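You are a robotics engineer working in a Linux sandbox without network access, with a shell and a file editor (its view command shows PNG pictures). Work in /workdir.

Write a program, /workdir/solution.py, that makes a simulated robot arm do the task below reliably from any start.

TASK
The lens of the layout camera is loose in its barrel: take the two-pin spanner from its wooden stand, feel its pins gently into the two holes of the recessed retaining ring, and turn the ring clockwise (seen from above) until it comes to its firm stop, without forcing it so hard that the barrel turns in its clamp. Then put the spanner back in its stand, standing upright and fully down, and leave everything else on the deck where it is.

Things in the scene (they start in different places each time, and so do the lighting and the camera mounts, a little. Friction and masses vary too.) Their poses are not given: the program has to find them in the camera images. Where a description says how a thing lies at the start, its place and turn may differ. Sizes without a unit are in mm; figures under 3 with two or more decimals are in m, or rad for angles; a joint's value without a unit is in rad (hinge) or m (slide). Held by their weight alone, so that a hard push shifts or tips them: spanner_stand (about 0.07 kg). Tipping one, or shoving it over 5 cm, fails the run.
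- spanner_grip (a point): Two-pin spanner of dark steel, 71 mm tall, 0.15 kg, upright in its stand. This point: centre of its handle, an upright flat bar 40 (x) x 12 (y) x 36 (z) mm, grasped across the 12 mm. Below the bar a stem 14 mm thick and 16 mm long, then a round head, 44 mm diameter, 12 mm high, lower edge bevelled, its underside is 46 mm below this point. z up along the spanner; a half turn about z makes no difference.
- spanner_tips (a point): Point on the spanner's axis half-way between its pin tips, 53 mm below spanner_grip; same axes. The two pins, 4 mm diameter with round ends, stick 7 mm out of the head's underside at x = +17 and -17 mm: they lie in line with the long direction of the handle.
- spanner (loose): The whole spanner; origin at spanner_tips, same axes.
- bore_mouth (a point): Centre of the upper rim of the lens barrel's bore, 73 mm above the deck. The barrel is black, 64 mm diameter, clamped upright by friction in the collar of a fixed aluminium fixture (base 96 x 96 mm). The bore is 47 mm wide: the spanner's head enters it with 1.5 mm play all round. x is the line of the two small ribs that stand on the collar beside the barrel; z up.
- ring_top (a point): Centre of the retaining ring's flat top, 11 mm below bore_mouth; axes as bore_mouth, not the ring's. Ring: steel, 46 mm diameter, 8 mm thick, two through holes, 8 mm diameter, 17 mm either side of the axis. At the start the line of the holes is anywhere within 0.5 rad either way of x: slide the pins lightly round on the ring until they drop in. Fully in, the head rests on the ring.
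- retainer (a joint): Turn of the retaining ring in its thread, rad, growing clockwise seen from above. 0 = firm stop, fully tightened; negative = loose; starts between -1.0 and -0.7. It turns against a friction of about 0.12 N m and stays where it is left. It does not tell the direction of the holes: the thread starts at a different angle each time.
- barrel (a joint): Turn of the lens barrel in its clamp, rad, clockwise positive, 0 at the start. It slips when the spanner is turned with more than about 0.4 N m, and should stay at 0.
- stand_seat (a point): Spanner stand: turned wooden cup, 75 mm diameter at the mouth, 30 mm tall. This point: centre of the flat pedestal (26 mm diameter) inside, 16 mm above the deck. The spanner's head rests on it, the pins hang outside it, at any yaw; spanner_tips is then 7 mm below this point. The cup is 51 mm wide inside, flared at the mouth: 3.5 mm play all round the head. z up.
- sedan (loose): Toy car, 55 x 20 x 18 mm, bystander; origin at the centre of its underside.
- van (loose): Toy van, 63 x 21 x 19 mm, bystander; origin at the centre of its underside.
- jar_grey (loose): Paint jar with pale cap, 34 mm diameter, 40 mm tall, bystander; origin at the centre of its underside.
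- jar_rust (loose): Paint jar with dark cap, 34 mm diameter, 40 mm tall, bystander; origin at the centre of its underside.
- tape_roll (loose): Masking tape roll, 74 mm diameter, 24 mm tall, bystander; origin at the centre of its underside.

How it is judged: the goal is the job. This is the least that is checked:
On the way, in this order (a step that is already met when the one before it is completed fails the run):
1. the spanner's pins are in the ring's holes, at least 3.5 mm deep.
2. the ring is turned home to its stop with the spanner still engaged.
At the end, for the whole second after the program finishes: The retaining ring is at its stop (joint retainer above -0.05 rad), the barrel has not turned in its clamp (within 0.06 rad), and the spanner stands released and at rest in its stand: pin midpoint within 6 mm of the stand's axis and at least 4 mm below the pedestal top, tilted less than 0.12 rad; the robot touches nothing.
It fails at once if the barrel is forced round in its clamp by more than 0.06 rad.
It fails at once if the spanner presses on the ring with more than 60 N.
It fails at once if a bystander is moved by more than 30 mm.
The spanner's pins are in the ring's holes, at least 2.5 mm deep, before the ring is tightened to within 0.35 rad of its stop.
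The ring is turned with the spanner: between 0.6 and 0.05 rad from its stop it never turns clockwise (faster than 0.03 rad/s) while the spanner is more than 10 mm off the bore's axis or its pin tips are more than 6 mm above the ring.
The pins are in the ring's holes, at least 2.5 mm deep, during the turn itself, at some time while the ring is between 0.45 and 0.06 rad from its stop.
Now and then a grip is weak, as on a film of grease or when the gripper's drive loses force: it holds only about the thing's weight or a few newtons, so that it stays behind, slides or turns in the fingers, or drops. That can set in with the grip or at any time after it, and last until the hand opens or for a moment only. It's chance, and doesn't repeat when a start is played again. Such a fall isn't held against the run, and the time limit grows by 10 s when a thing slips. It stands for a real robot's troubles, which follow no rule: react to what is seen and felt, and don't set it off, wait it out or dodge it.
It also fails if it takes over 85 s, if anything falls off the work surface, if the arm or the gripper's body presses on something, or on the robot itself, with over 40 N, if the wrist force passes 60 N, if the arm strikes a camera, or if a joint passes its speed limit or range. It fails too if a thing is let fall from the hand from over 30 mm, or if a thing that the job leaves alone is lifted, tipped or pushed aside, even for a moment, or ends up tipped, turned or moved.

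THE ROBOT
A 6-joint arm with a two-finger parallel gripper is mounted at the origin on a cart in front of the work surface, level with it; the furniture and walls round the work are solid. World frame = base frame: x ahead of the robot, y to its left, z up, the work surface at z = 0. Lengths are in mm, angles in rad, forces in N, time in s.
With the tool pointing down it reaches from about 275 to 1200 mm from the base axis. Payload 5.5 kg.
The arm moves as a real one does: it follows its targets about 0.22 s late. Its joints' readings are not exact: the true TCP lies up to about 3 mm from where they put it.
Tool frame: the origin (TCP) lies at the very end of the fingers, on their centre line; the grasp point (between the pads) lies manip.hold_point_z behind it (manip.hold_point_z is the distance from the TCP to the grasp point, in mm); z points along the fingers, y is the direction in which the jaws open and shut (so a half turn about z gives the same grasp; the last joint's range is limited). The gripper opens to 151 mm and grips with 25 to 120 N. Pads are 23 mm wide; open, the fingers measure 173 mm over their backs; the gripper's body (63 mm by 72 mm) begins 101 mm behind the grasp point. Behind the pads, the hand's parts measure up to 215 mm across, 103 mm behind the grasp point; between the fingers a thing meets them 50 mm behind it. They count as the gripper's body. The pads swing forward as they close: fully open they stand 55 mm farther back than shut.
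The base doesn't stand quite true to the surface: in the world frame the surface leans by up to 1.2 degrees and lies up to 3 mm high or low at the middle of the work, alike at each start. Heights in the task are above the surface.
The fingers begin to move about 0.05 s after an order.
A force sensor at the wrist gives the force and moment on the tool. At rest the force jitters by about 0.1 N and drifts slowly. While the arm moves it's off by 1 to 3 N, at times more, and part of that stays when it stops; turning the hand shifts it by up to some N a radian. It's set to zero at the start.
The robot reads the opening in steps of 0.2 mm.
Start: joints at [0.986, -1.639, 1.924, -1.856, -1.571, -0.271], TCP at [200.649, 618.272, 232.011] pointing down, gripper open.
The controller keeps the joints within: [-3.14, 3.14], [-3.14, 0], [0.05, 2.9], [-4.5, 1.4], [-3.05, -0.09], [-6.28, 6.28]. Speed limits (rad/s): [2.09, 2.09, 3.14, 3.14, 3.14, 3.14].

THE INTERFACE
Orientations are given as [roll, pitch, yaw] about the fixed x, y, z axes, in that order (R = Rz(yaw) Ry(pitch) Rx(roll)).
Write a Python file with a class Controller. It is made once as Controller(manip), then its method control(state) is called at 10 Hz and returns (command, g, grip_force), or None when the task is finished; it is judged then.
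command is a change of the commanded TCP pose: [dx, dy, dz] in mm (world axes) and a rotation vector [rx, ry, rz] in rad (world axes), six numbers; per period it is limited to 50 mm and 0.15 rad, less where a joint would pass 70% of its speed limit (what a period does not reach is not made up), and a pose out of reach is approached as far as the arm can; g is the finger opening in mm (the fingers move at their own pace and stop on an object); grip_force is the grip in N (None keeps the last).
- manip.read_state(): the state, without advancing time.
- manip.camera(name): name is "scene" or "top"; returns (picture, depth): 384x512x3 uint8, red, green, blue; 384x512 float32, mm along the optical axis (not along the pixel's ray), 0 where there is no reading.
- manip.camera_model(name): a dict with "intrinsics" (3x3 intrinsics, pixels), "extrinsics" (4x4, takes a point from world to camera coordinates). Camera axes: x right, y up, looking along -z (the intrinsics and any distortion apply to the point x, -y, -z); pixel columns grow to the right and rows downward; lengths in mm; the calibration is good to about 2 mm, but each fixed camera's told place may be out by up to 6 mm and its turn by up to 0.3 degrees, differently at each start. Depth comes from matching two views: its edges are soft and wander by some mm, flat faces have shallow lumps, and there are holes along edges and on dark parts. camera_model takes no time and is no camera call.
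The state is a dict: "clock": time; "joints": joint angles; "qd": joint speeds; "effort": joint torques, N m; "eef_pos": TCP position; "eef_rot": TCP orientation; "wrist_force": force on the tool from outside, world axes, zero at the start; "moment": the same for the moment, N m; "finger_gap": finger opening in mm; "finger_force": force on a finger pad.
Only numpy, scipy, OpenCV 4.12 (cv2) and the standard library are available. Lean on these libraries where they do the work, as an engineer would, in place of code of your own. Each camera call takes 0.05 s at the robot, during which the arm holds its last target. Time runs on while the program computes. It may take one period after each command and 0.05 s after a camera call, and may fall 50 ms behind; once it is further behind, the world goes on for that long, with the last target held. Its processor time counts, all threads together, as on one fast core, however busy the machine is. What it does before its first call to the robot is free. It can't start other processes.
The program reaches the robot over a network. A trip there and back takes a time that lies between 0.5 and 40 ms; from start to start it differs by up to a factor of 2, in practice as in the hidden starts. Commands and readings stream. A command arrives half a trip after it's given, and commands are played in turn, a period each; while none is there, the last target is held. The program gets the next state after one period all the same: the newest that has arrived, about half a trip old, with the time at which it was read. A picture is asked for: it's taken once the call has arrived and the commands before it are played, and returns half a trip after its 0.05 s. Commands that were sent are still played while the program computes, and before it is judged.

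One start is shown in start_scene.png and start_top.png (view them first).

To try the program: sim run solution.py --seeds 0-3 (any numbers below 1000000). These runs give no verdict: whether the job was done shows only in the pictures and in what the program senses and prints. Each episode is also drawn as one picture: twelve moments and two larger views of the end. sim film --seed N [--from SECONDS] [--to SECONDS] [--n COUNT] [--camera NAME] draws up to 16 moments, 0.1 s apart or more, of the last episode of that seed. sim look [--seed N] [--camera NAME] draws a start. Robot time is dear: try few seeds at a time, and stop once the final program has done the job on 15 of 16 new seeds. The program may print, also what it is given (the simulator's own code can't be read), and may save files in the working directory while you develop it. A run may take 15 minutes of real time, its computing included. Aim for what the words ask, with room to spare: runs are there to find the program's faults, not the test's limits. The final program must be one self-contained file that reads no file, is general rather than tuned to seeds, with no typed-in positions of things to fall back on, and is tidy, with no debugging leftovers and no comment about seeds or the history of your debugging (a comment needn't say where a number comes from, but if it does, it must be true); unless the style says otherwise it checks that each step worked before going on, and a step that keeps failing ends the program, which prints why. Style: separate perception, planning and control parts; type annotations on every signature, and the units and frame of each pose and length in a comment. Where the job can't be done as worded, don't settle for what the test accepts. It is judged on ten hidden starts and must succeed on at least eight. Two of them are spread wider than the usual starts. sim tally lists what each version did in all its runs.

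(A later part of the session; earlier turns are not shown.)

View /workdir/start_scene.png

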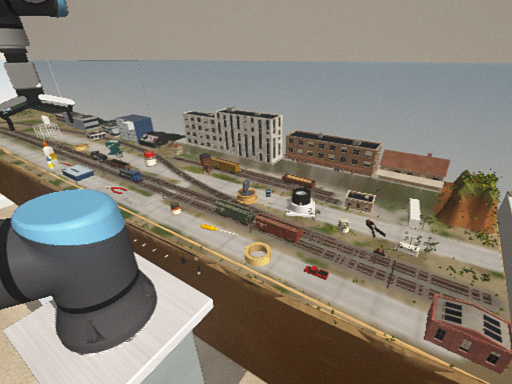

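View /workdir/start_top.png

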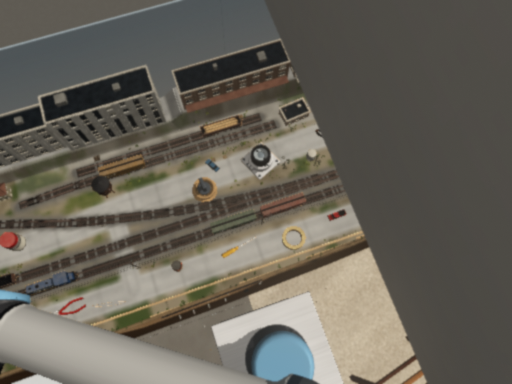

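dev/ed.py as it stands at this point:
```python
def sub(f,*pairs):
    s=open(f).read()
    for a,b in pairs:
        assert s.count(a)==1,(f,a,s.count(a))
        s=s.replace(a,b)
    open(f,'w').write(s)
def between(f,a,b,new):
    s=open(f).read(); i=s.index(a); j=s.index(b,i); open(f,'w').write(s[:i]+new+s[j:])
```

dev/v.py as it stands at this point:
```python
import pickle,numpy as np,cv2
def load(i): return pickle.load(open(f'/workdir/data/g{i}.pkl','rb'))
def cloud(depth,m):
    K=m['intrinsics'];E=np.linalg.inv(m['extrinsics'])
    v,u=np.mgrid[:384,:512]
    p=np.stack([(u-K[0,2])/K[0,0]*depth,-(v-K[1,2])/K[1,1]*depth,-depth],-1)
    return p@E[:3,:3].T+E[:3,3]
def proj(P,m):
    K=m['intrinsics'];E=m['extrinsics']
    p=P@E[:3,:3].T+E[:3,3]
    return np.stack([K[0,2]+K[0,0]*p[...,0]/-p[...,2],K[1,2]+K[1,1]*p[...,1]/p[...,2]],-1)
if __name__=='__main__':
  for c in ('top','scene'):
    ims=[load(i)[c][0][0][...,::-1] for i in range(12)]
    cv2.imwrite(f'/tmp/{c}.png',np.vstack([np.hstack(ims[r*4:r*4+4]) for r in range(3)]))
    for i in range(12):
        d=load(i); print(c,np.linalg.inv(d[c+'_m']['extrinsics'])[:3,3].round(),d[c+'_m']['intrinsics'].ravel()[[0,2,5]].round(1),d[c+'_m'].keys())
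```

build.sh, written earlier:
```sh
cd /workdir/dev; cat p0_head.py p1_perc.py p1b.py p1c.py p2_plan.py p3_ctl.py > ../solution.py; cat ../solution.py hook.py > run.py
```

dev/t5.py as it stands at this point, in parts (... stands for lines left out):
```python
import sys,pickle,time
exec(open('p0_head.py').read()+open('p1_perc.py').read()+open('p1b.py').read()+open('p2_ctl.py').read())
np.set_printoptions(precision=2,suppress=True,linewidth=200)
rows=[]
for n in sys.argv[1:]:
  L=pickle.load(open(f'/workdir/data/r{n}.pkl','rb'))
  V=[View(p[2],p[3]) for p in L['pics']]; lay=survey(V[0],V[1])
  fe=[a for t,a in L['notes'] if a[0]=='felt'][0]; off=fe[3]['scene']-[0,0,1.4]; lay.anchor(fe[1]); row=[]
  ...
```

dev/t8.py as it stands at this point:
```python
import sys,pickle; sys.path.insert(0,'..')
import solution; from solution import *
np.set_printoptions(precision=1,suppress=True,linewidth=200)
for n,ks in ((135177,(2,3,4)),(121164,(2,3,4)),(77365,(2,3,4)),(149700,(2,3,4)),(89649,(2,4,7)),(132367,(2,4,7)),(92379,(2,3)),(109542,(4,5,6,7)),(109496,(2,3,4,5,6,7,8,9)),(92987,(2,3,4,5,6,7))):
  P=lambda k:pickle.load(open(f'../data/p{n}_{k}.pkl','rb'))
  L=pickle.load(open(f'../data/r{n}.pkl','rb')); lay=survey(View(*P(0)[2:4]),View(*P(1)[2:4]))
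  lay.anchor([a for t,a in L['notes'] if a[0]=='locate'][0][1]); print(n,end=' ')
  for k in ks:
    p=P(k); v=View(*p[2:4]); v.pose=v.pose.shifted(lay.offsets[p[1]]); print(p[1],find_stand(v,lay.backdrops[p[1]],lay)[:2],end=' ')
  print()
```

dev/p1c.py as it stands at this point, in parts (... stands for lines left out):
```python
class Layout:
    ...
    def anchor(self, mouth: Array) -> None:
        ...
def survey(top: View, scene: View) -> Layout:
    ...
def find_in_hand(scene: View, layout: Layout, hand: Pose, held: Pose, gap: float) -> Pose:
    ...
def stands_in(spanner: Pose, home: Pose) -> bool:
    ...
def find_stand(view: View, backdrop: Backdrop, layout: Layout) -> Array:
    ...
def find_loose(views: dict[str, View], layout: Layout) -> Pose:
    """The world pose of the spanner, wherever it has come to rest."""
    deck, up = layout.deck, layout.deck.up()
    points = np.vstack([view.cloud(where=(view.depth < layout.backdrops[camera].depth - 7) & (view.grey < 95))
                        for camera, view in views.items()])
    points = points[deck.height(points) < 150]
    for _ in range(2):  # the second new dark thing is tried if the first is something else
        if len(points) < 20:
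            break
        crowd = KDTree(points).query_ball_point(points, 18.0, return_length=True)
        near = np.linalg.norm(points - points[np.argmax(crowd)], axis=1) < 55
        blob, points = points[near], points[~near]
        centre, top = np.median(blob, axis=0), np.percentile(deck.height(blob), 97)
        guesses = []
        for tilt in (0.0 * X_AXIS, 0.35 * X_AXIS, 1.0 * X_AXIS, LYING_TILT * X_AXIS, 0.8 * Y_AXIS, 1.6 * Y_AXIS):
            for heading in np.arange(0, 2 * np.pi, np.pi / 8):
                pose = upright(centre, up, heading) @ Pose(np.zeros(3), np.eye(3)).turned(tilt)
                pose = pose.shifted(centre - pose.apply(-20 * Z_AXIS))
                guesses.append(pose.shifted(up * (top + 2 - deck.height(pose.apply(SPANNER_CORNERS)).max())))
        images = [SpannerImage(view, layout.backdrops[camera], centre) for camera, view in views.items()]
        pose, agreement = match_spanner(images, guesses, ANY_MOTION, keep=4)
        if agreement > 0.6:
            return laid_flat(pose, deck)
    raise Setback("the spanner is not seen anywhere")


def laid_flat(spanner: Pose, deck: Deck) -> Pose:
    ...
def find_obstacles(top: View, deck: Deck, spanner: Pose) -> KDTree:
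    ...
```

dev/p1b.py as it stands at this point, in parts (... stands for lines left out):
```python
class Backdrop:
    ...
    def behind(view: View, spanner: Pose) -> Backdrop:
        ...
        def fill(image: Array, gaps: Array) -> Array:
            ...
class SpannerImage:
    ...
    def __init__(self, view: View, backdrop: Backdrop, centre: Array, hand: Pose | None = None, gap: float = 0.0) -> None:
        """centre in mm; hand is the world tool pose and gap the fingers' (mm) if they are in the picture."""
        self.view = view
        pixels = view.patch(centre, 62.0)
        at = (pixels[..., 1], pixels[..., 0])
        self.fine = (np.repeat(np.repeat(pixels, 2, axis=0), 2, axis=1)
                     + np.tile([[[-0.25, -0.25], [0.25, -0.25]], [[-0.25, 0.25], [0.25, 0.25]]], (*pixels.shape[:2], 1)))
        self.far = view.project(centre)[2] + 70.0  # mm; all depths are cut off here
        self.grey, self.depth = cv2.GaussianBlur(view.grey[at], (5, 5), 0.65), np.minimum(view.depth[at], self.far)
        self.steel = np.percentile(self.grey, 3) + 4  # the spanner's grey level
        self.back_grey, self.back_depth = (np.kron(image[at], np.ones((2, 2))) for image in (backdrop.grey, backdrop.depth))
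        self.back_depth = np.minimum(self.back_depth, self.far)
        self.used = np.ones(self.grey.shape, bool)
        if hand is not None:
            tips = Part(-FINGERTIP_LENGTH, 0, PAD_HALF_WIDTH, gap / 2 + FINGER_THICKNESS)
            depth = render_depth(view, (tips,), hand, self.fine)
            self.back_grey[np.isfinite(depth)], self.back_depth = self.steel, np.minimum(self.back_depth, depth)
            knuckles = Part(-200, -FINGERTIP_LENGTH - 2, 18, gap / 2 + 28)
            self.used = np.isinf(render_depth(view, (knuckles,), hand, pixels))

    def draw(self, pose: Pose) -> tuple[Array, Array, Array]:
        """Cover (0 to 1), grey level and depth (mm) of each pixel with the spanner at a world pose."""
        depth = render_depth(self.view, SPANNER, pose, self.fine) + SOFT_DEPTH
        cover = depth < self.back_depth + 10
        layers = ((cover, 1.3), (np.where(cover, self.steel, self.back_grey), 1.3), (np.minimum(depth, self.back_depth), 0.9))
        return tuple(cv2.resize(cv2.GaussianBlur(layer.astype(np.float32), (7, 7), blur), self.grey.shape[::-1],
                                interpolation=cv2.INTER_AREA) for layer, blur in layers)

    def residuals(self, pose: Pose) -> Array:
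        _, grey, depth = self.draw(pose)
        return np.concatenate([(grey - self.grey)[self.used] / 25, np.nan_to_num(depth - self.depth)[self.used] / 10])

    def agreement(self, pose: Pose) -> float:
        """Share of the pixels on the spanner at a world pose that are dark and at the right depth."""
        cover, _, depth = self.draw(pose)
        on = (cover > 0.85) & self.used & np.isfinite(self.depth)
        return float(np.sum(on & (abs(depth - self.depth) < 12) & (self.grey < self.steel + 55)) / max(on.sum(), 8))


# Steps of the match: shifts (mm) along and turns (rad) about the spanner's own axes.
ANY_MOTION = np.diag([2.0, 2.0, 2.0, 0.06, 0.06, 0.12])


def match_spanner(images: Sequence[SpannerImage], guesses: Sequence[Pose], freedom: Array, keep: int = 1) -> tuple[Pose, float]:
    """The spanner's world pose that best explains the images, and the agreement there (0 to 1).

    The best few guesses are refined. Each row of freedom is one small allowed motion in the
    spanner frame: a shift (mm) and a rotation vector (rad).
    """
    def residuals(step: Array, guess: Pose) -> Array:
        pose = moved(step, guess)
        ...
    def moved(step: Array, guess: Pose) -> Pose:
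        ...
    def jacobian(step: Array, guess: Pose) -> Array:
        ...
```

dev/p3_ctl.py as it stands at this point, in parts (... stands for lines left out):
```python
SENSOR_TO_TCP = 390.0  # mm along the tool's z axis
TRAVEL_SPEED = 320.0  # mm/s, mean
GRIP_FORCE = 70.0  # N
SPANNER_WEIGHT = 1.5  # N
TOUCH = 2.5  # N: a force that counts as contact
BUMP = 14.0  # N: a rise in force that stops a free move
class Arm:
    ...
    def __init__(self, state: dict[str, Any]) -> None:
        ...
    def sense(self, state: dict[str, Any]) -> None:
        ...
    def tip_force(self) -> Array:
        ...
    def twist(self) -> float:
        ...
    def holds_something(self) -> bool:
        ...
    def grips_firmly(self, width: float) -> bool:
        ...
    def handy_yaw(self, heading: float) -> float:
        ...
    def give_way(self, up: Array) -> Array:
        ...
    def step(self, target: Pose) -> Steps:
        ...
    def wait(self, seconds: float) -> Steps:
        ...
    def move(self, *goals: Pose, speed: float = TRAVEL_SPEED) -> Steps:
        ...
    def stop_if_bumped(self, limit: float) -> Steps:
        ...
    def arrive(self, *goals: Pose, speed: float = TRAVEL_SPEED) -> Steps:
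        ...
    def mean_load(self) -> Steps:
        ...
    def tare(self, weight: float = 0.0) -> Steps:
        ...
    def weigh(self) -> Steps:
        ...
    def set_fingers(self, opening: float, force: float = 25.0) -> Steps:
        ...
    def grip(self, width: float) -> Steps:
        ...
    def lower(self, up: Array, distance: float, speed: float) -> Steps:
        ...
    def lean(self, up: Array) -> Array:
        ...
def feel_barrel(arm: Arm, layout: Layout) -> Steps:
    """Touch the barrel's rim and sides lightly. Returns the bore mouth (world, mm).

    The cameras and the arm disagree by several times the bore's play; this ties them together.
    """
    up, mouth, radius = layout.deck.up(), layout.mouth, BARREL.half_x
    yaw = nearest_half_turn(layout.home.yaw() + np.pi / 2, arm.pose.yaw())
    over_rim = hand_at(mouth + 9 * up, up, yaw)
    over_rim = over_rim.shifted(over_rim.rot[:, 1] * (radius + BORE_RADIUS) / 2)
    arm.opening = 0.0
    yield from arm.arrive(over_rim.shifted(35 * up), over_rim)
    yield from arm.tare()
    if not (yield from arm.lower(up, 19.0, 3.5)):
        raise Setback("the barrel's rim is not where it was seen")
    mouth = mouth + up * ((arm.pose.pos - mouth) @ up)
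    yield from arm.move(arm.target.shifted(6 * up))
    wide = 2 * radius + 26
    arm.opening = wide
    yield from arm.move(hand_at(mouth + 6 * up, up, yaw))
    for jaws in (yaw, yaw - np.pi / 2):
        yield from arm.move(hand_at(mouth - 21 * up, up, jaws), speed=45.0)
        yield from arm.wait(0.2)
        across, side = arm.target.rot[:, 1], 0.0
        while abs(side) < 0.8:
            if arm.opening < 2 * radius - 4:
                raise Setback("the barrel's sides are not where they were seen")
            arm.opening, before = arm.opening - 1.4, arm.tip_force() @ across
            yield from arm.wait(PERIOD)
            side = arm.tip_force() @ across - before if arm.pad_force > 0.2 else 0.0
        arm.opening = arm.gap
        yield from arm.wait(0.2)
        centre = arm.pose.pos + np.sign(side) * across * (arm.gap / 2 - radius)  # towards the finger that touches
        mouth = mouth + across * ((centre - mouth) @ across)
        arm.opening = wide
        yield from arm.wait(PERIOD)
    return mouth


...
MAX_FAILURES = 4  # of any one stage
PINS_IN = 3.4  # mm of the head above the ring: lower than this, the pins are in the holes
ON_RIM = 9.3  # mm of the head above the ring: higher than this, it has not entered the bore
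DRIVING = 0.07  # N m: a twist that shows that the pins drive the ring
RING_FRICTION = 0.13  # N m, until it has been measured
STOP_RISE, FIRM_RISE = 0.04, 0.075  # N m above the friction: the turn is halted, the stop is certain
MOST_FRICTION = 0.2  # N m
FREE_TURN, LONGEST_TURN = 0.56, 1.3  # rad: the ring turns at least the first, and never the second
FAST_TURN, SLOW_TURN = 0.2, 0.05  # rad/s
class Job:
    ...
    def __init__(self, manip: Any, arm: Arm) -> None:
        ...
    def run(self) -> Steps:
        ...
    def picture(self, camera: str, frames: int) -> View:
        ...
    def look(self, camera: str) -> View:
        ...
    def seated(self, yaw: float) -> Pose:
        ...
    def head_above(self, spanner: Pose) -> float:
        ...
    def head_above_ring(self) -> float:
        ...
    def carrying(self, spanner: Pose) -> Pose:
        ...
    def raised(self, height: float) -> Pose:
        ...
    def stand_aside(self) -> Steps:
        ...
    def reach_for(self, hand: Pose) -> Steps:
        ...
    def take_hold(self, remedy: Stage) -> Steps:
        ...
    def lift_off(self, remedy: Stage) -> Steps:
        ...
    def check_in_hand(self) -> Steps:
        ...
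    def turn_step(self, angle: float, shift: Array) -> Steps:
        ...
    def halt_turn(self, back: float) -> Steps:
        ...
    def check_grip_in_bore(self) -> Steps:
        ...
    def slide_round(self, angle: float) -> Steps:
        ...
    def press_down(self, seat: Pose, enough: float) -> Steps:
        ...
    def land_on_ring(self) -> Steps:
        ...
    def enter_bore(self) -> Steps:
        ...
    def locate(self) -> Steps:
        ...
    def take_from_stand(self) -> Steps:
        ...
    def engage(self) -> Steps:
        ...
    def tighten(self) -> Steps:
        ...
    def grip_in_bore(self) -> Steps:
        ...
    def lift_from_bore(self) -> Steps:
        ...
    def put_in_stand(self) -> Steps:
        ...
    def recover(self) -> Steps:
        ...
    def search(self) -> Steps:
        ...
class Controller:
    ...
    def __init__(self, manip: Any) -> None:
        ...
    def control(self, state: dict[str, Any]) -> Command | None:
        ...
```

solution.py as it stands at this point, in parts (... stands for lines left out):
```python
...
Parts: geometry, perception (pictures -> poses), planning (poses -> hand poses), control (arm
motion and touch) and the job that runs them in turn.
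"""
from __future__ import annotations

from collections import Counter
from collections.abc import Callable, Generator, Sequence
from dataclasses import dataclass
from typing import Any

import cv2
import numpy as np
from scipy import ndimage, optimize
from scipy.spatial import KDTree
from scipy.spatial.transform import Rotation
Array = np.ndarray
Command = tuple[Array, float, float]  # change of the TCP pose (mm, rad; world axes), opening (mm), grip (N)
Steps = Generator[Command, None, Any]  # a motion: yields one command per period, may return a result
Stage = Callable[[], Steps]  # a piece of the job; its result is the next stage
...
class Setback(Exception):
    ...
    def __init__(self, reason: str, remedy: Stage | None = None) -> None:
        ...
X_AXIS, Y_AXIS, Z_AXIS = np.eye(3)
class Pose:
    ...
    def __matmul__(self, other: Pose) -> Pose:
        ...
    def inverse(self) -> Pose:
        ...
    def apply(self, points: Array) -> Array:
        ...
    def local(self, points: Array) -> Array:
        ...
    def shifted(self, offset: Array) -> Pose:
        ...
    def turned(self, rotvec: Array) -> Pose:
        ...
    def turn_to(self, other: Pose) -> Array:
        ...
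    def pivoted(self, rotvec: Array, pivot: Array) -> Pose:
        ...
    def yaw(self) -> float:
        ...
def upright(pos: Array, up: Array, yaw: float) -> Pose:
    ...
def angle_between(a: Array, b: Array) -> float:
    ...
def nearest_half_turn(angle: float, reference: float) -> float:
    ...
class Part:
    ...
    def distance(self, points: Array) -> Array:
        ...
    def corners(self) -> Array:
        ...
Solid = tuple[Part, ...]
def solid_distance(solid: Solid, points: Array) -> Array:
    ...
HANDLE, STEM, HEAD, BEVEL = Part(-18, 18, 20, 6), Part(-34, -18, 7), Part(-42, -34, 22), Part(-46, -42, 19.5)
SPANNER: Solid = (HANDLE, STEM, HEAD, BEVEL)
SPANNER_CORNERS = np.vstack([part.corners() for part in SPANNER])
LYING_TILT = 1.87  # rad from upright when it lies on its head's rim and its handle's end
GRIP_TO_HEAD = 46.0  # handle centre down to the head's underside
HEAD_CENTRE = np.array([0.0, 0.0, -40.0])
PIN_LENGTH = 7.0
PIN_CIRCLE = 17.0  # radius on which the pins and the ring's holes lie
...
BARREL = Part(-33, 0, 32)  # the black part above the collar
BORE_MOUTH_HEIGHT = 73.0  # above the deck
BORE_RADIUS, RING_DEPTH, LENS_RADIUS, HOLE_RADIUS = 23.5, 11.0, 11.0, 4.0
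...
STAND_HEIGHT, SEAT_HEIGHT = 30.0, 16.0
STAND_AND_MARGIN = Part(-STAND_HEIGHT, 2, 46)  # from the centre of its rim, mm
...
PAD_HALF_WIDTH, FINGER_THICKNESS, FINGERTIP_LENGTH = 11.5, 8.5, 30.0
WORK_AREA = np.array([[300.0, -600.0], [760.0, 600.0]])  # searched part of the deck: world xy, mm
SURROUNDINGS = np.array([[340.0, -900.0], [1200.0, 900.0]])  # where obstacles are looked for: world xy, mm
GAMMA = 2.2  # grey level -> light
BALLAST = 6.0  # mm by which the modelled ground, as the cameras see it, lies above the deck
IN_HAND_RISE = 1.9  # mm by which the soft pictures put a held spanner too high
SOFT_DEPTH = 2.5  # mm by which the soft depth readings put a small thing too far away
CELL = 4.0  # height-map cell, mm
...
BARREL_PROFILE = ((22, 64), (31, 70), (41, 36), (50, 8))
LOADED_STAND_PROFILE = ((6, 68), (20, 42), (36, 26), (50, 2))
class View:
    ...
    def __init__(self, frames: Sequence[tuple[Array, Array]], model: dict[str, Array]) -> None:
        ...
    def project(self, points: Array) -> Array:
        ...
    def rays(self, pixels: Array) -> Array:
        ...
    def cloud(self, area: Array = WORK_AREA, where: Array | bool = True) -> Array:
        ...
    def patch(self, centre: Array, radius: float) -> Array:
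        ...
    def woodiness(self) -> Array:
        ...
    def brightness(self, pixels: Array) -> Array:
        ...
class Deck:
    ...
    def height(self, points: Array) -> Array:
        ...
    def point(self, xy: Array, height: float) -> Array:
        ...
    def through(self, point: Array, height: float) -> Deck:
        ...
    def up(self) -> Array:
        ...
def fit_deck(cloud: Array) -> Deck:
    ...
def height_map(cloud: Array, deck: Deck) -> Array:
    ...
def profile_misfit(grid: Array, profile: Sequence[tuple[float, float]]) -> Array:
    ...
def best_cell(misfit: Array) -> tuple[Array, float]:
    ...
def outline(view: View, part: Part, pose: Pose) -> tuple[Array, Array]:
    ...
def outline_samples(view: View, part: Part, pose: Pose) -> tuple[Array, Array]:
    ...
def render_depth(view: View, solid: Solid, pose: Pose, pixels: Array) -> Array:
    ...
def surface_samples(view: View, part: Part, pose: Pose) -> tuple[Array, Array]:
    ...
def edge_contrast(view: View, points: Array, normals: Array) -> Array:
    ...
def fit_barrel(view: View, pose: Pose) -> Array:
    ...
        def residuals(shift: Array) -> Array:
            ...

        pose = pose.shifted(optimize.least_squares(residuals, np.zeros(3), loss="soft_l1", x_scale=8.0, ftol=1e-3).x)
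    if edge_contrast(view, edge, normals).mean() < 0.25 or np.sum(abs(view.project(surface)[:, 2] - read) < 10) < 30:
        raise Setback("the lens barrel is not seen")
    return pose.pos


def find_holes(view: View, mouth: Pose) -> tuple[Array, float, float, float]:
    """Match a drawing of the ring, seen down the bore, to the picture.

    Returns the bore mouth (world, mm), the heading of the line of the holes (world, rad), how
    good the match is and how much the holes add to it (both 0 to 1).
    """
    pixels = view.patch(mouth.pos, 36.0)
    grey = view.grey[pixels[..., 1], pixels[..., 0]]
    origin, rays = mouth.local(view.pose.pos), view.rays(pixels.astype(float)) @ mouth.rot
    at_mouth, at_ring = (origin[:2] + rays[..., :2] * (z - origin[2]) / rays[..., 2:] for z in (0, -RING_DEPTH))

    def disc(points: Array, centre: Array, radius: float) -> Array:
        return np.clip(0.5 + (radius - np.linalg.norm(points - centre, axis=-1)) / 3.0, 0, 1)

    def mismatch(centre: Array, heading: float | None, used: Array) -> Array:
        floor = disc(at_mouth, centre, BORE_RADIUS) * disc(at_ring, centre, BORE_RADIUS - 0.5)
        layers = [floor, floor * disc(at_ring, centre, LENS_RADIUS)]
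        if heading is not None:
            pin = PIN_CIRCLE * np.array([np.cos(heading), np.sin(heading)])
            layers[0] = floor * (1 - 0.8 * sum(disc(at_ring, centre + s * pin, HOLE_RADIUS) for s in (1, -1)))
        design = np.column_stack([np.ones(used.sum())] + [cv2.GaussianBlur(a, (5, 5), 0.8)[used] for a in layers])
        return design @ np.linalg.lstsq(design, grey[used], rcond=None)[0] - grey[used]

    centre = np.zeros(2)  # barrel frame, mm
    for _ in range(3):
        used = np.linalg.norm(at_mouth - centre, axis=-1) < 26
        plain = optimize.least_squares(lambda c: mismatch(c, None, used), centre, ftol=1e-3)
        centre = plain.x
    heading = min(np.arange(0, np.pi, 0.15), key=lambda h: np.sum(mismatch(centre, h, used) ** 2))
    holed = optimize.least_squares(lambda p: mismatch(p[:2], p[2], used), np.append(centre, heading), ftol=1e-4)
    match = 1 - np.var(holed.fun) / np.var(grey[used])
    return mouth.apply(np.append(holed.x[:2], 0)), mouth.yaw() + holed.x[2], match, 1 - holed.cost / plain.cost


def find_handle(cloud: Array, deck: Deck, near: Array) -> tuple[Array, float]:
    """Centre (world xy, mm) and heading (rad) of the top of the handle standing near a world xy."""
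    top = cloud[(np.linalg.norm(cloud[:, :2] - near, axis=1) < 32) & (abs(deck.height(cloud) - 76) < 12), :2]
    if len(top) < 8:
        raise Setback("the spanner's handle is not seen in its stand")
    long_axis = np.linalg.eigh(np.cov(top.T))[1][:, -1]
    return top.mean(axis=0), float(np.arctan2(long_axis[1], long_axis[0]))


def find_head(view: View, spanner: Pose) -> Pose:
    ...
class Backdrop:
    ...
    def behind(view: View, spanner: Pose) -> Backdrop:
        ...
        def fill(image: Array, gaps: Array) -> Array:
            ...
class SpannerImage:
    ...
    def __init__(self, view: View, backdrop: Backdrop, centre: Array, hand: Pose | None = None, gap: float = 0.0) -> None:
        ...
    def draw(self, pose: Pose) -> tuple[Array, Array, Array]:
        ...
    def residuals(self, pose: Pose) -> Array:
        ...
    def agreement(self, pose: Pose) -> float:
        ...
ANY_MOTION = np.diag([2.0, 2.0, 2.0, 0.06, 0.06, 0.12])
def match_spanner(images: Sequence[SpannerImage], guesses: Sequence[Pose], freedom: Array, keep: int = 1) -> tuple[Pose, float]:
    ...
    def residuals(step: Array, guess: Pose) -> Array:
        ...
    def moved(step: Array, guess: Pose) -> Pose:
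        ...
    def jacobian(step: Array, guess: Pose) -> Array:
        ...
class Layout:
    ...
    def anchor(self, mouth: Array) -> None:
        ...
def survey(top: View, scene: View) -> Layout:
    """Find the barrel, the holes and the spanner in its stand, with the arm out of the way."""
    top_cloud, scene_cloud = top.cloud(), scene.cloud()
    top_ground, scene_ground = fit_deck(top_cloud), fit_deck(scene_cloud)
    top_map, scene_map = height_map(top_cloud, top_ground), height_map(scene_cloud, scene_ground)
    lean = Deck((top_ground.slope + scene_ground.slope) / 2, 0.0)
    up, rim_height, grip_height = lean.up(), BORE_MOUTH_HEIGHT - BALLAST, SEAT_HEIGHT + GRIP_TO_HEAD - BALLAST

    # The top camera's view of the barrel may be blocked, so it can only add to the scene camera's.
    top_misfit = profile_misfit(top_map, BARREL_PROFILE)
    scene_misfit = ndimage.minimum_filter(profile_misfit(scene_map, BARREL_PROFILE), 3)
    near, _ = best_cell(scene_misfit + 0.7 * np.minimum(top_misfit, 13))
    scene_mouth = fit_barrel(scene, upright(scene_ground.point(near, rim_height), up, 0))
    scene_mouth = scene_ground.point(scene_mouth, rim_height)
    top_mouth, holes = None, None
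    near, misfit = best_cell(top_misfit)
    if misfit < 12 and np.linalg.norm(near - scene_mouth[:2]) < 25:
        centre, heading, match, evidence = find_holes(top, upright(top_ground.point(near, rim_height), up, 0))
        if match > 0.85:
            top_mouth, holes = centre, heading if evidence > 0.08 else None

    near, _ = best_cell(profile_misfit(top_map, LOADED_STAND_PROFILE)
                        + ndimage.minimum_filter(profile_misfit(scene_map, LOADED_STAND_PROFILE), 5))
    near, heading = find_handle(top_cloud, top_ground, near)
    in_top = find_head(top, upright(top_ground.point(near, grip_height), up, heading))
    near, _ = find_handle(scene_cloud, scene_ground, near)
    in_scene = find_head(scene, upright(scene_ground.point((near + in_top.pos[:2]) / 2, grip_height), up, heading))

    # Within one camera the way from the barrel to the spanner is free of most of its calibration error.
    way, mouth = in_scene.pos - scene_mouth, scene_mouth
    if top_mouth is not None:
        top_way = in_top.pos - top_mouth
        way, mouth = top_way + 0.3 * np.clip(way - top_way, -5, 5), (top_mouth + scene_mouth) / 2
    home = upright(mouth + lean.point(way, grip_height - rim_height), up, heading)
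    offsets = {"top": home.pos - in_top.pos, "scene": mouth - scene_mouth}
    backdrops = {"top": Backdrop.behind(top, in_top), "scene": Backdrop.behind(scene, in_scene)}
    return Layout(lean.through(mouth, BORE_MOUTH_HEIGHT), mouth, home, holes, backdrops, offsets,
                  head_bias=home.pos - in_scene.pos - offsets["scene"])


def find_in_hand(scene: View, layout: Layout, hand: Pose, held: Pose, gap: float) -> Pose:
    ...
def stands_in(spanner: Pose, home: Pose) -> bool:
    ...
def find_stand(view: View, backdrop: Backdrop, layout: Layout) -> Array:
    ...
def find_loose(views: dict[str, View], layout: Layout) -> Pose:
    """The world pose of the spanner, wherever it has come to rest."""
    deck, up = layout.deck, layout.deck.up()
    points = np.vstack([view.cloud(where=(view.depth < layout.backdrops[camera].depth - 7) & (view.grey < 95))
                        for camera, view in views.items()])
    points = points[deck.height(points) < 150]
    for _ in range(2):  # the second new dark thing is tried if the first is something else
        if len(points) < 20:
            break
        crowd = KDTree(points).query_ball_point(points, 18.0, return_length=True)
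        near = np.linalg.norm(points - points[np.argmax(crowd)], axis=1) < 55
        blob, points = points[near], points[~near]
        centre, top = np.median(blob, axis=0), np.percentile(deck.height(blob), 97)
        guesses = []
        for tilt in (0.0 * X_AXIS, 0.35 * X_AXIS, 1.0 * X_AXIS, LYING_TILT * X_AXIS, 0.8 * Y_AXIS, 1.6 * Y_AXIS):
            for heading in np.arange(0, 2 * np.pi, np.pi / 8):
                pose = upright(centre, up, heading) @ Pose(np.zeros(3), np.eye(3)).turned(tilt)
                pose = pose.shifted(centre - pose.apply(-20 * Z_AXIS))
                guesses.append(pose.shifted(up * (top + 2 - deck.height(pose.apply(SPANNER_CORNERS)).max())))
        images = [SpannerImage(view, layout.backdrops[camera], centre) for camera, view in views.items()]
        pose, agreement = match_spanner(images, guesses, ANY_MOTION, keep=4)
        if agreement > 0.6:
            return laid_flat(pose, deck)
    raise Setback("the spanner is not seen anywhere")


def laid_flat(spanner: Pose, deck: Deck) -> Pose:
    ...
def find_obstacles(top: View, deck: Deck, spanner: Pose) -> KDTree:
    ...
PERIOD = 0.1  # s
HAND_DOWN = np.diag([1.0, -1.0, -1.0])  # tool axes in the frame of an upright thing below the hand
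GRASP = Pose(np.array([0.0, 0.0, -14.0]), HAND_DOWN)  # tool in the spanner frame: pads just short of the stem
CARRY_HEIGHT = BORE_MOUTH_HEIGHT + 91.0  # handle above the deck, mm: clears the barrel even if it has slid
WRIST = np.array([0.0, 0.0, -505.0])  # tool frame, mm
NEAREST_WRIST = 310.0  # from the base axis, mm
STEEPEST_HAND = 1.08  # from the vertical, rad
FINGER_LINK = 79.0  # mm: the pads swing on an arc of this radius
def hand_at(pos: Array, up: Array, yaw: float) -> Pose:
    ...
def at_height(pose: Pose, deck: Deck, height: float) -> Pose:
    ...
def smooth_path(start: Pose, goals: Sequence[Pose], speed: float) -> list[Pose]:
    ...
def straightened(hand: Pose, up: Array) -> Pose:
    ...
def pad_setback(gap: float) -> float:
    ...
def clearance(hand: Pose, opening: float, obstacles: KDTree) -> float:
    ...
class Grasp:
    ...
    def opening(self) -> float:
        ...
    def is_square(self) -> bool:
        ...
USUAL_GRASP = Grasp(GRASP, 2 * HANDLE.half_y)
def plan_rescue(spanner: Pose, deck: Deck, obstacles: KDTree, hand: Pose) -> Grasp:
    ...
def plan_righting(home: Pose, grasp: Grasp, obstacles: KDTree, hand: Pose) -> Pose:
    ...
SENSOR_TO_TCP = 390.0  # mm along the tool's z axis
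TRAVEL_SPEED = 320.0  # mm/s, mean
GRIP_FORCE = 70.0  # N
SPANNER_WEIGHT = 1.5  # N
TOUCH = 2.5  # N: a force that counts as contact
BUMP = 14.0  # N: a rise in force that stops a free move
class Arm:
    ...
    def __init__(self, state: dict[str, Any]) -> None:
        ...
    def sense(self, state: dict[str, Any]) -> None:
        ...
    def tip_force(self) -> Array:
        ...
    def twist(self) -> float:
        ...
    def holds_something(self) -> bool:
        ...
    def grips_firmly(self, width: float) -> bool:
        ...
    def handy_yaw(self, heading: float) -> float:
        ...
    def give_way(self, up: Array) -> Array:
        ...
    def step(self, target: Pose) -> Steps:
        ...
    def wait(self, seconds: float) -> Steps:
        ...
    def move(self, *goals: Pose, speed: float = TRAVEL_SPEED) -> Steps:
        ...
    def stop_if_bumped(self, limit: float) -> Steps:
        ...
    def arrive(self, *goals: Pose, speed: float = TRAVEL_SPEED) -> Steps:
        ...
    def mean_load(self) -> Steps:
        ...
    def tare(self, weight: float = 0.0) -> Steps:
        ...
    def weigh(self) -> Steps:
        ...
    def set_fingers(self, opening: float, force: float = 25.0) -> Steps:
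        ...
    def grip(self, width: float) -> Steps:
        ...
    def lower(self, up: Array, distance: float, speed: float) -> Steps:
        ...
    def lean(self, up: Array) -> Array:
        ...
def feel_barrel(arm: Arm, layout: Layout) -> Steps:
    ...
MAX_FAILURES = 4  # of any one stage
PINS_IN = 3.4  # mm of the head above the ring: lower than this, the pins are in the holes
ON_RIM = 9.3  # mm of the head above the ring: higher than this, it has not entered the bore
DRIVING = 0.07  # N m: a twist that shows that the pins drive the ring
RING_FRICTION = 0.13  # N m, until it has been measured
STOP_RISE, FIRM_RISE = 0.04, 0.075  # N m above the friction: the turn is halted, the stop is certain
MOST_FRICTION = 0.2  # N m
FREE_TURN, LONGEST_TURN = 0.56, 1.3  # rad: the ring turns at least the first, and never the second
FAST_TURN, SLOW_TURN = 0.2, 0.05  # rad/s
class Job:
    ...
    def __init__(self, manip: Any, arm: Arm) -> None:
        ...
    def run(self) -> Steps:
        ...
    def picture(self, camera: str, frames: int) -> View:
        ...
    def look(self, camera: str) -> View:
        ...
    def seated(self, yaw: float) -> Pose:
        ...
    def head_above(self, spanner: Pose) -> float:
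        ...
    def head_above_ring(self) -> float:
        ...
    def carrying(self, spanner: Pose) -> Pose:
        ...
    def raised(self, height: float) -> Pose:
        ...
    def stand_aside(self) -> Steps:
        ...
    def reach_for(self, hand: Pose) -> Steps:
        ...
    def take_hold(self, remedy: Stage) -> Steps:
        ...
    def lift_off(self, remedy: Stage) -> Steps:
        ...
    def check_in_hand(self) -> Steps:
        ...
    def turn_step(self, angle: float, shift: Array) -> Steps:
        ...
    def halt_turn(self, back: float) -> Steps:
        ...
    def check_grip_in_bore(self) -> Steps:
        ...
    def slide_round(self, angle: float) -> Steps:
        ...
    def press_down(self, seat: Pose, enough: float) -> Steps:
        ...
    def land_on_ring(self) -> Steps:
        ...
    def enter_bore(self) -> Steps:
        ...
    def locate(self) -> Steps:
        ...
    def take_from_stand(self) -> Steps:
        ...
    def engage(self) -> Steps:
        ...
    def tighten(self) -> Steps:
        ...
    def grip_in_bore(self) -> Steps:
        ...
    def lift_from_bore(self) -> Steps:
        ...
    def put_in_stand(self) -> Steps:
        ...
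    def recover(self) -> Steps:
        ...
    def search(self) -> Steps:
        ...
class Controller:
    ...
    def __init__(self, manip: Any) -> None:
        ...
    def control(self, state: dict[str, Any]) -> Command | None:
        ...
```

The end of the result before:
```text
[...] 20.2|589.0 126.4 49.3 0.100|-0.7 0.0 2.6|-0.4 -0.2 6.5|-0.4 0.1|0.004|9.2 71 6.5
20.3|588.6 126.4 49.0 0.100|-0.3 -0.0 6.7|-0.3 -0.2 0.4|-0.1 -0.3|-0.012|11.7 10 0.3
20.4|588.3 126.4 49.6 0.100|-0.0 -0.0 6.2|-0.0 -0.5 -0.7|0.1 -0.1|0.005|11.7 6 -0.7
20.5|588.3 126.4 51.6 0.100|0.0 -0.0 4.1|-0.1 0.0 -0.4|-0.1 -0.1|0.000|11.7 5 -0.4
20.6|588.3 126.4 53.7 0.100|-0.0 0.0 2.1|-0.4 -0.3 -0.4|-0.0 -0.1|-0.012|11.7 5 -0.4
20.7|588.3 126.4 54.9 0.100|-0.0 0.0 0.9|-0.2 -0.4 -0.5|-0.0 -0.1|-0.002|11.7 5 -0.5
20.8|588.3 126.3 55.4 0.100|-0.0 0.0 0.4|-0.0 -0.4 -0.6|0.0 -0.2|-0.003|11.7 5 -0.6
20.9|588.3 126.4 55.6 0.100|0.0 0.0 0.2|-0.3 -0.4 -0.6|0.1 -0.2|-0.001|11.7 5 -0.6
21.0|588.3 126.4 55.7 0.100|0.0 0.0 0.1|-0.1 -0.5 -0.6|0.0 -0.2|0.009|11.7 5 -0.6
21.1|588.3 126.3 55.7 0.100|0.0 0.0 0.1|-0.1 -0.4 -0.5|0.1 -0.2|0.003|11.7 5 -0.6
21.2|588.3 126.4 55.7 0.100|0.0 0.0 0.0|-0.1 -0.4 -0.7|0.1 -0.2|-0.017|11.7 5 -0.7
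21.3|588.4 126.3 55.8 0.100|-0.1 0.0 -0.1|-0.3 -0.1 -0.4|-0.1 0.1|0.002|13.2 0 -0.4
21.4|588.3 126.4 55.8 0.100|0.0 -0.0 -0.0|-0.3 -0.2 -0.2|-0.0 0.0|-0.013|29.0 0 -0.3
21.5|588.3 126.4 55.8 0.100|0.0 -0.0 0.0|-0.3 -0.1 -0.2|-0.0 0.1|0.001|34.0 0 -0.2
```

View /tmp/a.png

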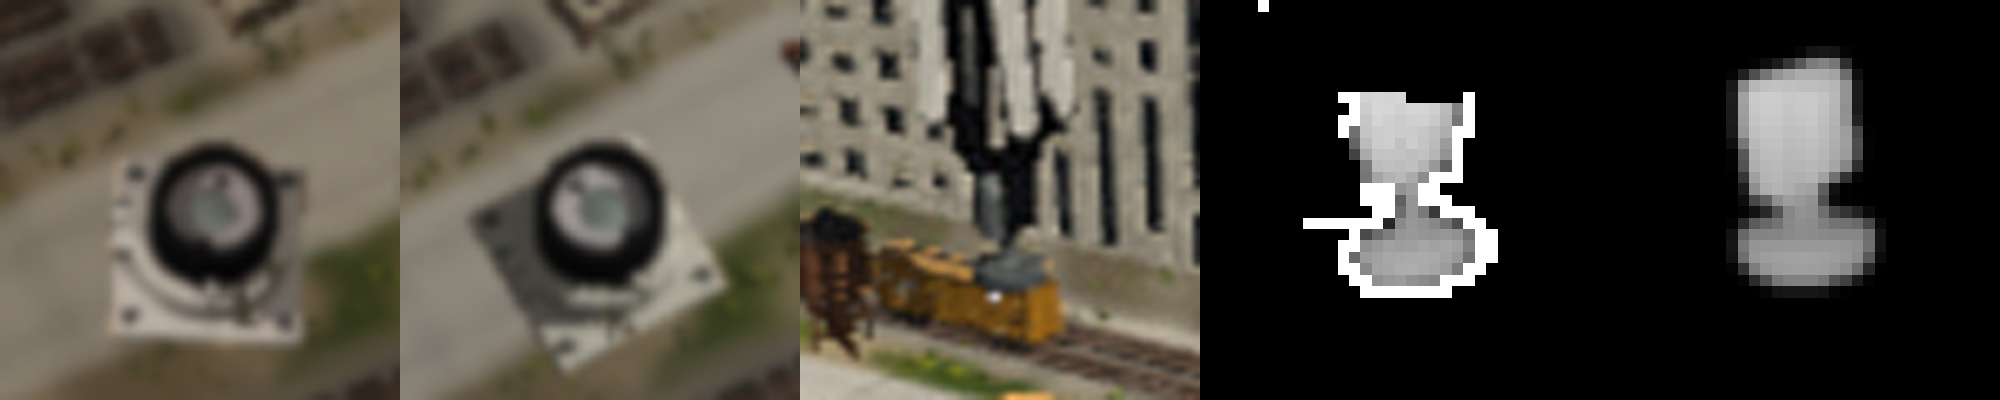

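```bash
cd /workdir/dev; python3 - <<'E'
from ed import *
between('p1_perc.py',"def find_holes(","def find_handle(",'''def find_holes(view: View, mouth: Pose) -> float | None:
    """Heading (world, rad) of the line of the ring's holes, or None if they do not show.

    A drawing of the ring, seen down the bore at the given world pose, is matched to the picture.
    """
    pixels = view.patch(mouth.pos, 36.0)
    origin, rays = mouth.local(view.pose.pos), view.rays(pixels.astype(float)) @ mouth.rot
    at_mouth, at_ring = (origin[:2] + rays[..., :2] * (z - origin[2]) / rays[..., 2:] for z in (0, -RING_DEPTH))
    used = np.linalg.norm(at_mouth, axis=-1) < 26
    grey = view.grey[pixels[..., 1], pixels[..., 0]][used]

    def disc(points: Array, centre: Array, radius: float) -> Array:
        return np.clip(0.5 + (radius - np.linalg.norm(points - centre, axis=-1)) / 3.0, 0, 1)

    def mismatch(guess: Array) -> Array:
        """guess: the ring's centre (barrel frame, mm) and the holes' heading (rad)."""
        centre, pin = guess[:2], PIN_CIRCLE * np.array([np.cos(guess[2]), np.sin(guess[2])])
        floor = disc(at_mouth, centre, BORE_RADIUS) * disc(at_ring, centre, BORE_RADIUS - 0.5)
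        lens = floor * disc(at_ring, centre, LENS_RADIUS)
        ring = (floor - lens) * (1 - 0.8 * sum(disc(at_ring, centre + side * pin, HOLE_RADIUS) for side in (1, -1)))
        layers = [lens, ring, ring * at_ring[..., 0], ring * at_ring[..., 1]]  # the rim may shade one side
        design = np.column_stack([np.ones(len(grey))] + [cv2.GaussianBlur(a, (5, 5), 0.8)[used] for a in layers])
        return np.append(design @ np.linalg.lstsq(design, grey, rcond=None)[0] - grey, 10 * centre)

    headings = np.arange(0, np.pi, np.pi / 16)
    fits = [optimize.least_squares(mismatch, [0, 0, heading], ftol=1e-3, x_scale=[1, 1, 0.1]) for heading in headings]
    best = min(fits, key=lambda fit: fit.cost)
    clear = best.cost < 0.9 * np.median([fit.cost for fit in fits if abs(np.sin(fit.x[2] - best.x[2])) > 0.3] or [np.inf])
    DBG.append((best.x,best.cost/min([fit.cost for fit in fits if abs(np.sin(fit.x[2] - best.x[2])) > 0.3] or [np.inf])))
    return mouth.yaw() + best.x[2] if clear else None
DBG=[]

''')
sub('p1c.py',("""        centre, heading, match, evidence = find_holes(top, upright(top_ground.point(near, rim_height), up, 0))
        if match > 0.85:
            top_mouth, holes = centre, heading if evidence > 0.08 else None
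""","""        with suppress(Setback):
            top_mouth = fit_barrel(top, upright(top_ground.point(near, rim_height), up, 0))
            sight = top_mouth - top.pose.pos  # its height is known better than its range is seen
            top_mouth = top_mouth + sight * (rim_height - top_ground.height(top_mouth)) / (sight @ up)
            holes = find_holes(top, upright(top_mouth, up, 0))
"""),("(view.grey < 95))","(view.woodiness() < 0.2))"))
sub('p0_head.py',("from dataclasses","from contextlib import suppress\nfrom dataclasses"))
E
cp ../solution.py old_sol.py; sh build.sh; cat > t11.py <<'E'
import sys,pickle,glob,time; sys.path.insert(0,'..')
import solution, old_sol; from solution import *
from v import load
np.set_printoptions(precision=2,suppress=True,linewidth=200)
S=[]
for i in (0,3,4,5,8,11):
    d=load(i); S.append((i,d['top'][:3],d['top_m'],d['scene'][:3],d['scene_m'],None))
for f in sorted(glob.glob('../data/p*_0.pkl')):
    n=f[9:-6]; a=pickle.load(open(f,'rb')); b=pickle.load(open(f.replace('_0.','_1.'),'rb'))
    L=pickle.load(open(f'../data/r{n}.pkl','rb')); r=np.array(L['rows']); k=np.nonzero((r[:,13]>.08)&(r[:,13]<.2)&(r[:,15]>50)&(abs(r[:,3]-96)<5)&(r[:,10]<2))[0]
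    S.append((n,a[2],a[3],b[2],b[3],r[k[0],4]+.13 if len(k) else None))
D=[]
for n,a,am,b,bm,tr in S:
    t=time.process_time(); L=survey(View(a,am),View(b,bm)); t=time.process_time()-t; O=old_sol.survey(old_sol.View(a,am),old_sol.View(b,bm))
    d=(L.home.pos-L.mouth)-(O.home.pos-O.mouth)
    print(n,L.holes and round(L.holes,2),'err',tr and L.holes and round(nearest_half_turn(L.holes-tr,0),2),'old',O.holes and tr and round(nearest_half_turn(O.holes-tr,0),2),solution.DBG[-1][0][:2],'%.2f'%solution.DBG[-1][1],'dway',d[:2],'hb',L.head_bias[:2],O.head_bias[:2],'t %.2f'%t)
E
OMP_NUM_THREADS=1 python3 t11.py
```

```text
0 -0.43 err None old None [1.35 0.04] 0.14 dway [0.89 0.06] hb [ 1.19 -0.47] [ 0.3  -0.53] t 0.33
3 -0.2 err None old None [ 1.01 -0.88] 0.16 dway [ 0.58 -0.55] hb [ 1.97 -0.31] [1.39 0.23] t 0.35
4 2.32 err None old None [ 1.13 -0.75] 0.16 dway [ 0.98 -0.47] hb [ 4.76 -1.  ] [ 3.77 -0.52] t 0.31
5 -0.44 err None old None [ 1.28 -0.55] 0.18 dway [ 0.81 -0.35] hb [2.21 0.89] [1.4  1.25] t 0.34
8 0.38 err None old None [ 1.   -0.06] 0.12 dway [ 0.64 -0.06] hb [2.62 1.51] [1.98 1.57] t 0.32
11 2.22 err None old None [ 0.51 -0.83] 0.25 dway [-0.17 -1.07] hb [1.13 0.24] [1.3  1.31] t 0.33
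103410 0.53 err 0.0 old 0.0 [ 1.1  -0.54] 0.16 dway [ 0.7  -0.36] hb [ 1.41 -0.78] [ 0.72 -0.42] t 0.34
104809 2.43 err 0.03 old None [ 0.82 -0.42] 0.47 dway [ 1.32 -0.66] hb [ 1.32 -0.66] [0. 0.] t 0.31
109496 0.61 err 0.04 old 0.04 [ 1.49 -0.85] 0.15 dway [ 1.02 -0.52] hb [ 1.41 -0.12] [0.4 0.4] t 0.33
109542 2.39 err -0.0 old 0.0 [ 1.16 -0.59] 0.13 dway [ 0.72 -0.38] hb [2.66 1.71] [1.94 2.08] t 0.34
110099 2.94 err 0.0 old 0.0 [ 1.01 -0.87] 0.16 dway [ 0.58 -0.55] hb [ 1.56 -0.65] [ 0.98 -0.1 ] t 0.36
112839 0.18 err 0.06 old 0.04 [ 0.6  -0.29] 0.17 dway [-1.02 -0.29] hb [-0.71 -0.59] [ 0.31 -0.3 ] t 0.31
114775 -0.33 err 0.02 old 0.02 [ 1.17 -0.61] 0.18 dway [ 0.69 -0.37] hb [1.55 1.03] [0.86 1.4 ] t 0.32
121164 -0.69 err 0.03 old 0.04 [ 0.89 -1.43] 0.23 dway [ 0.49 -1.05] hb [3.06 0.07] [2.57 1.12] t 0.34
132367 -0.2 err -0.01 old -0.02 [ 0.86 -1.02] 0.18 dway [ 0.52 -0.6 ] hb [1.41 2.05] [0.89 2.65] t 0.33
134469 2.98 err 0.02 old 0.01 [ 1.95 -0.72] 0.17 dway [ 1.17 -0.41] hb [2.48 0.92] [1.31 1.32] t 0.36
135177 0.48 err 0.02 old 0.02 [ 1.32 -1.09] 0.21 dway [ 0.74 -0.66] hb [1.89 0.63] [1.15 1.29] t 0.32
136326 0.37 err 0.1 old None [ 0.79 -0.48] 0.51 dway [0.03 0.46] hb [0.03 0.46] [ 0. -0.] t 0.33
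149700 2.94 err 0.03 old 0.02 [ 1.04 -0.56] 0.16 dway [ 0.59 -0.39] hb [0.13 0.22] [-0.46  0.61] t 0.32
77365 2.84 err 0.04 old 0.04 [ 1.1  -0.34] 0.14 dway [ 0.68 -0.23] hb [0.43 0.25] [-0.25  0.49] t 0.31
89649 0.75 err 0.02 old 0.02 [ 1.03 -0.77] 0.17 dway [ 0.62 -0.56] hb [ 1.63 -0.09] [1.01 0.47] t 0.30
92379 2.36 err None old None [ 0.73 -0.55] 0.20 dway [ 0.46 -0.36] hb [1.98 0.73] [1.52 1.09] t 0.32
92987 2.5 err 0.02 old 0.02 [ 1.2  -0.86] 0.16 dway [ 0.79 -0.57] hb [ 1.38 -0.48] [0.59 0.09] t 0.32
95219 0.19 err 0.02 old 0.02 [ 1.39 -0.49] 0.19 dway [ 0.78 -0.34] hb [1.76 0.7 ] [0.98 1.04] t 0.32
99243 2.24 err 0.01 old 0.02 [ 0.93 -0.28] 0.14 dway [ 0.51 -0.04] hb [ 1.53 -0.25] [ 1.02 -0.21] t 0.36
```

```bash
cd /workdir/dev; python3 - <<'E'
from ed import *
between('p1_perc.py',"    clear = best.cost","def find_handle(",'''    rivals = [fit.cost for fit in fits if abs(np.sin(fit.x[2] - best.x[2])) > 0.3]
    clear = best.cost < 0.85 * min(rivals, default=np.inf)
    return mouth.apply(np.append(best.x[:2], 0)), mouth.yaw() + best.x[2] if clear else None


''')
sub('p1_perc.py',('''-> float | None:
    """Heading (world, rad) of the line of the ring's holes, or None if they do not show.

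    A drawing of the ring, seen down the bore at the given world pose, is matched to the picture.
''','''-> tuple[Array, float | None]:
    """Match a drawing of the ring, seen down the bore at about the given world pose, to the picture.

    Returns the bore mouth (world, mm) and the heading of the line of the holes (world, rad), or
    None in its place if they do not show.
'''),("np.pi / 16)","np.pi / 10)"))
sub('p1c.py',("            holes = find_holes(","            top_mouth, holes = find_holes("),("second new dark thing","second new grey thing"))
between('p1b.py',"    def draw(","# Steps of the match",'''    def draw(self, pose: Pose) -> tuple[Array, Array, Array]:
        """Cover (0 to 1), grey level and depth (mm) of each pixel with the spanner at a world pose."""
        def shrink(layer: Array, blur: float) -> Array:
            blurred = cv2.GaussianBlur(layer.astype(np.float32), (7, 7), blur)
            return cv2.resize(blurred, self.grey.shape[::-1], interpolation=cv2.INTER_AREA)

        depth = render_depth(self.view, SPANNER, pose, self.fine) + SOFT_DEPTH
        front = depth < self.back_depth + 10
        cover, rest = shrink(front, 1.3), shrink(self.back_grey * ~front, 1.3)
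        weights = cover ** 3 * self.used
        steel = np.sum(weights * (self.grey - rest)) / (np.sum(weights * cover) + 1e-6)  # from black to mid-grey
        return cover, rest + cover * min(steel, 105.0), shrink(np.minimum(depth, self.back_depth), 0.9)

    def residuals(self, pose: Pose) -> Array:
        """Weighted differences between the picture and the drawing of the spanner at a world pose."""
        _, grey, depth = self.draw(pose)
        return np.concatenate([(grey - self.grey)[self.used] / 25, np.nan_to_num(depth - self.depth)[self.used] / 10])

    def agreement(self, pose: Pose) -> float:
        """Share of the spanner's pixels that read the right depth, with it at a world pose."""
        cover, _, depth = self.draw(pose)
        on = (cover > 0.85) & self.used & np.isfinite(self.depth)
        return float(np.sum(on & (abs(depth - self.depth) < 12)) / max(on.sum(), 8))


''')
sub('p1b.py',("        self.steel = np.percentile(self.grey, 3) + 4  # the spanner's grey level\n",""),
("            self.back_grey[np.isfinite(depth)], self.back_depth = self.steel, np.minimum(self.back_depth, depth)\n","            self.back_grey[np.isfinite(depth)] = np.percentile(self.grey, 3)  # the fingers are black\n            self.back_depth = np.minimum(self.back_depth, depth)\n"),
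("front = depth < self.back_depth + 10","front = depth < self.back_depth + np.where(self.fingers, 0, 10)"),
("        self.used = np.ones(self.grey.shape, bool)\n","        self.used, self.fingers = np.ones(self.grey.shape, bool), np.zeros(self.back_grey.shape, bool)\n"),
("            self.back_grey[np.isfinite(depth)] =","            self.fingers = np.isfinite(depth)\n            self.back_grey[self.fingers] ="))
sub('p3_ctl.py',("hand_at(mouth + 9 * up","hand_at(mouth + 12 * up"),("arm.lower(up, 19.0, 3.5)","arm.lower(up, 25.0, 4.0)"))
E
sh build.sh; cat > t12.py <<'E'
import sys,pickle,glob,time; sys.path.insert(0,'..')
import solution; from solution import *
np.set_printoptions(precision=1,suppress=True,linewidth=200)
ms=solution.match_spanner; A=[0]
def f(*a,**k):
    r=ms(*a,**k); A[0]=r[1]; return r
solution.match_spanner=f
R=[]
for f0 in sorted(glob.glob('../data/p*_0.pkl')):
  n=f0[9:-6]; P=lambda k:pickle.load(open(f'../data/p{n}_{k}.pkl','rb'))
  L=pickle.load(open(f'../data/r{n}.pkl','rb')); lay=survey(View(*P(0)[2:4]),View(*P(1)[2:4]))
  lay.anchor([a for t,a in L['notes'] if a[0]=='locate'][0][1]); rows=np.array(L['rows']); print(n,end=': '); last=-9; V={}
  for k in range(2,len(L['pics'])):
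    p=P(k); v=View(*p[2:4]); v.pose=v.pose.shifted(lay.offsets[p[1]]); T=Pose(*p[4:]); gap=rows[np.argmin(abs(rows[:,0]-p[0])),14]
    if T.pos[1]>600:
        V[p[1]]=v
        if p[1]=='scene': s=find_loose(V,lay); print('LOOSE',s.pos,s.rot[:,2],'%.2f'%A[0],end=' ')
        continue
    if p[0]==last or T.rot[2,2]>-.99: continue
    last=p[0]
    if gap<12:
        try: h=find_in_hand(v,lay,T,GRASP.inverse(),12); d=GRASP.apply(h.apply(HEAD_CENTRE))-HEAD_CENTRE; print(d[[0,2]],'%.1f'%np.linalg.norm(h.turn_to(GRASP.inverse())),'%.2f |'%A[0],end=' '); R.append(d)
        except Setback: print('MISS',end=' ')
        V[k]=0; V.pop(k)
    else:
        e=upright(lay.home.pos,lay.deck.up(),T.yaw()); im=SpannerImage(v,lay.backdrops['scene'],e.apply(-20*Z_AXIS),T,34); s,a=ms([im],[e],ANY_MOTION[[0,1,2,5]]); print('st',s.pos-e.pos,'%.2f |'%a,end=' ')
        # the same test on an empty stand
        q=P(k-1); w=View(*q[2:4]); w.pose=w.pose.shifted(lay.offsets[q[1]]); im=SpannerImage(w,lay.backdrops['scene'],e.apply(-20*Z_AXIS)); s,a=ms([im],[e],ANY_MOTION[[0,1,2,5]]); print('empty %.2f'%a,stands_in(s,e),end=' ')
  print()
print(np.mean(R,0),np.std(R,0))
E
OMP_NUM_THREADS=1 python3 t12.py
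```

```text
103410: [-1.3 -1.3] 0.0 0.90 | [ 4.1 -0.9] 0.0 0.90 | st [ 1.  -2.4  0.8] 0.99 | empty 0.50 False 
104809: [ 0.3 -2.4] 0.0 0.92 | [2.1 0.8] 0.0 0.80 | st [ 0.2 -0.7  1.7] 0.98 | empty 0.08 False 
109496: LOOSE [ 615.2 -163.2   50.7] [-0.3 -0.2  0.9] 0.99 st [-0.2 -0.5  0.2] 0.96 | empty 1.00 False [-0.4 -1. ] 0.0 0.92 | [ 0.2 -0.8] 0.0 0.96 | st [-1.1 -1.2  1.7] 0.95 | empty 1.00 False 
109542: LOOSE [561.6 -30.   22.4] [-0.1  1.   0. ] 1.00 st [-0.2  0.2  0. ] 0.94 | empty 0.12 False LOOSE [597.4  43.3  63.1] [-0. -0.  1.] 0.99 [-0.1 -2.1] 0.0 0.96 | [ 0.4 -1.6] 0.0 0.88 | 
110099: LOOSE [689.2 -22.4  12.9] [ 0.1  1.  -0.3] 1.00 st [2.4 3.7 0.9] 0.66 | empty 0.48 False [3.2 0.8] 0.0 0.93 | [ 1.8 -2.5] 0.0 0.96 | 
112839: [-0.5  0. ] 0.0 0.93 | [ 1.8 -0.8] 0.0 0.92 | st [ 4.5  1.6 -0.4] 0.91 | empty 0.60 False 
114775: [ 0.8 -0.7] 0.0 0.97 | [-0.  -3.1] 0.0 0.86 | st [ 0.5 -0.8 -1.7] 0.92 | empty 0.17 False 
121164: LOOSE [649.7 -83.4  54. ] [-0.   0.3  0.9] 0.98 [ 0.3 -6.3] 0.0 0.91 | [ 2.1 -2.7] 0.0 0.84 | st [3.8 0.5 1.6] 1.00 | empty 0.88 False 
132367: LOOSE [560.  -16.3  51.6] [-0.   0.3  1. ] 0.95 [ 4.3 -4.7] 0.0 0.97 | st [ 2.8  1.1 -3.3] 0.94 | empty 0.50 False [ 4.9 -2.8] 0.0 0.98 | [ 5.5 -2.8] 0.0 0.95 | 
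134469: [ 0.3 -1.7] 0.0 0.92 | [ 1.6 -1. ] 0.0 0.88 | st [-0.8  1.8 -0.8] 0.98 | empty 0.00 False 
135177: [ 1.6 -2.5] 0.0 0.92 | [ 0.7 -1.6] 0.0 0.93 | st [ 2.  -0.4 -0.7] 0.95 | empty 0.00 False 
136326: [ 2.9 -1.5] 0.0 0.89 | [-4.9 -3.7] 0.0 0.87 | [-4.7 -3.5] 0.0 0.76 | [-5.  -3.7] 0.0 0.84 | [-1.8 -3.2] 0.0 0.93 | [-5.1 -3.7] 0.0 0.78 | [-5.1 -3.6] 0.0 0.84 | [-5.9 -3.3] 0.0 0.73 | 
149700: [ 2.  -1.7] 0.0 0.91 | [ 2.  -2.2] 0.0 0.91 | 
77365: [ 1.4 -0.3] 0.0 0.92 | [0.9 0.5] 0.0 0.95 | st [ 0.  -0.8 -0.6] 0.94 | empty 0.25 False 
89649: LOOSE [564.   80.4  50.8] [-0.2 -0.3  0.9] 0.98 [2.1 0.1] 0.0 0.89 | st [2.3 0.5 1. ] 0.96 | empty 0.80 False [-3.9 -2.4] 0.0 0.95 | [0.4 1. ] 0.0 0.85 | 
92379: [ 1.3 -0.6] 0.0 0.89 | 
92987: LOOSE [564.4 -79.   49.6] [-0.3 -0.1  0.9] 0.97 [-0.1 -1.4] 0.0 0.87 | [-0.4 -1.9] 0.0 0.85 | st [ 0.  -0.   0.2] 0.99 | empty 0.12 False 
95219: [0.8 0.7] 0.0 0.81 | 
99243: [ 0.5 -1.6] 0.0 0.89 | [ 0.6 -1.2] 0.0 0.95 | st [ 1.5  0.5 -0.8] 0.95 | empty 0.19 True 
[ 0.3  0.  -1.8] [2.7 0.  1.6]
```

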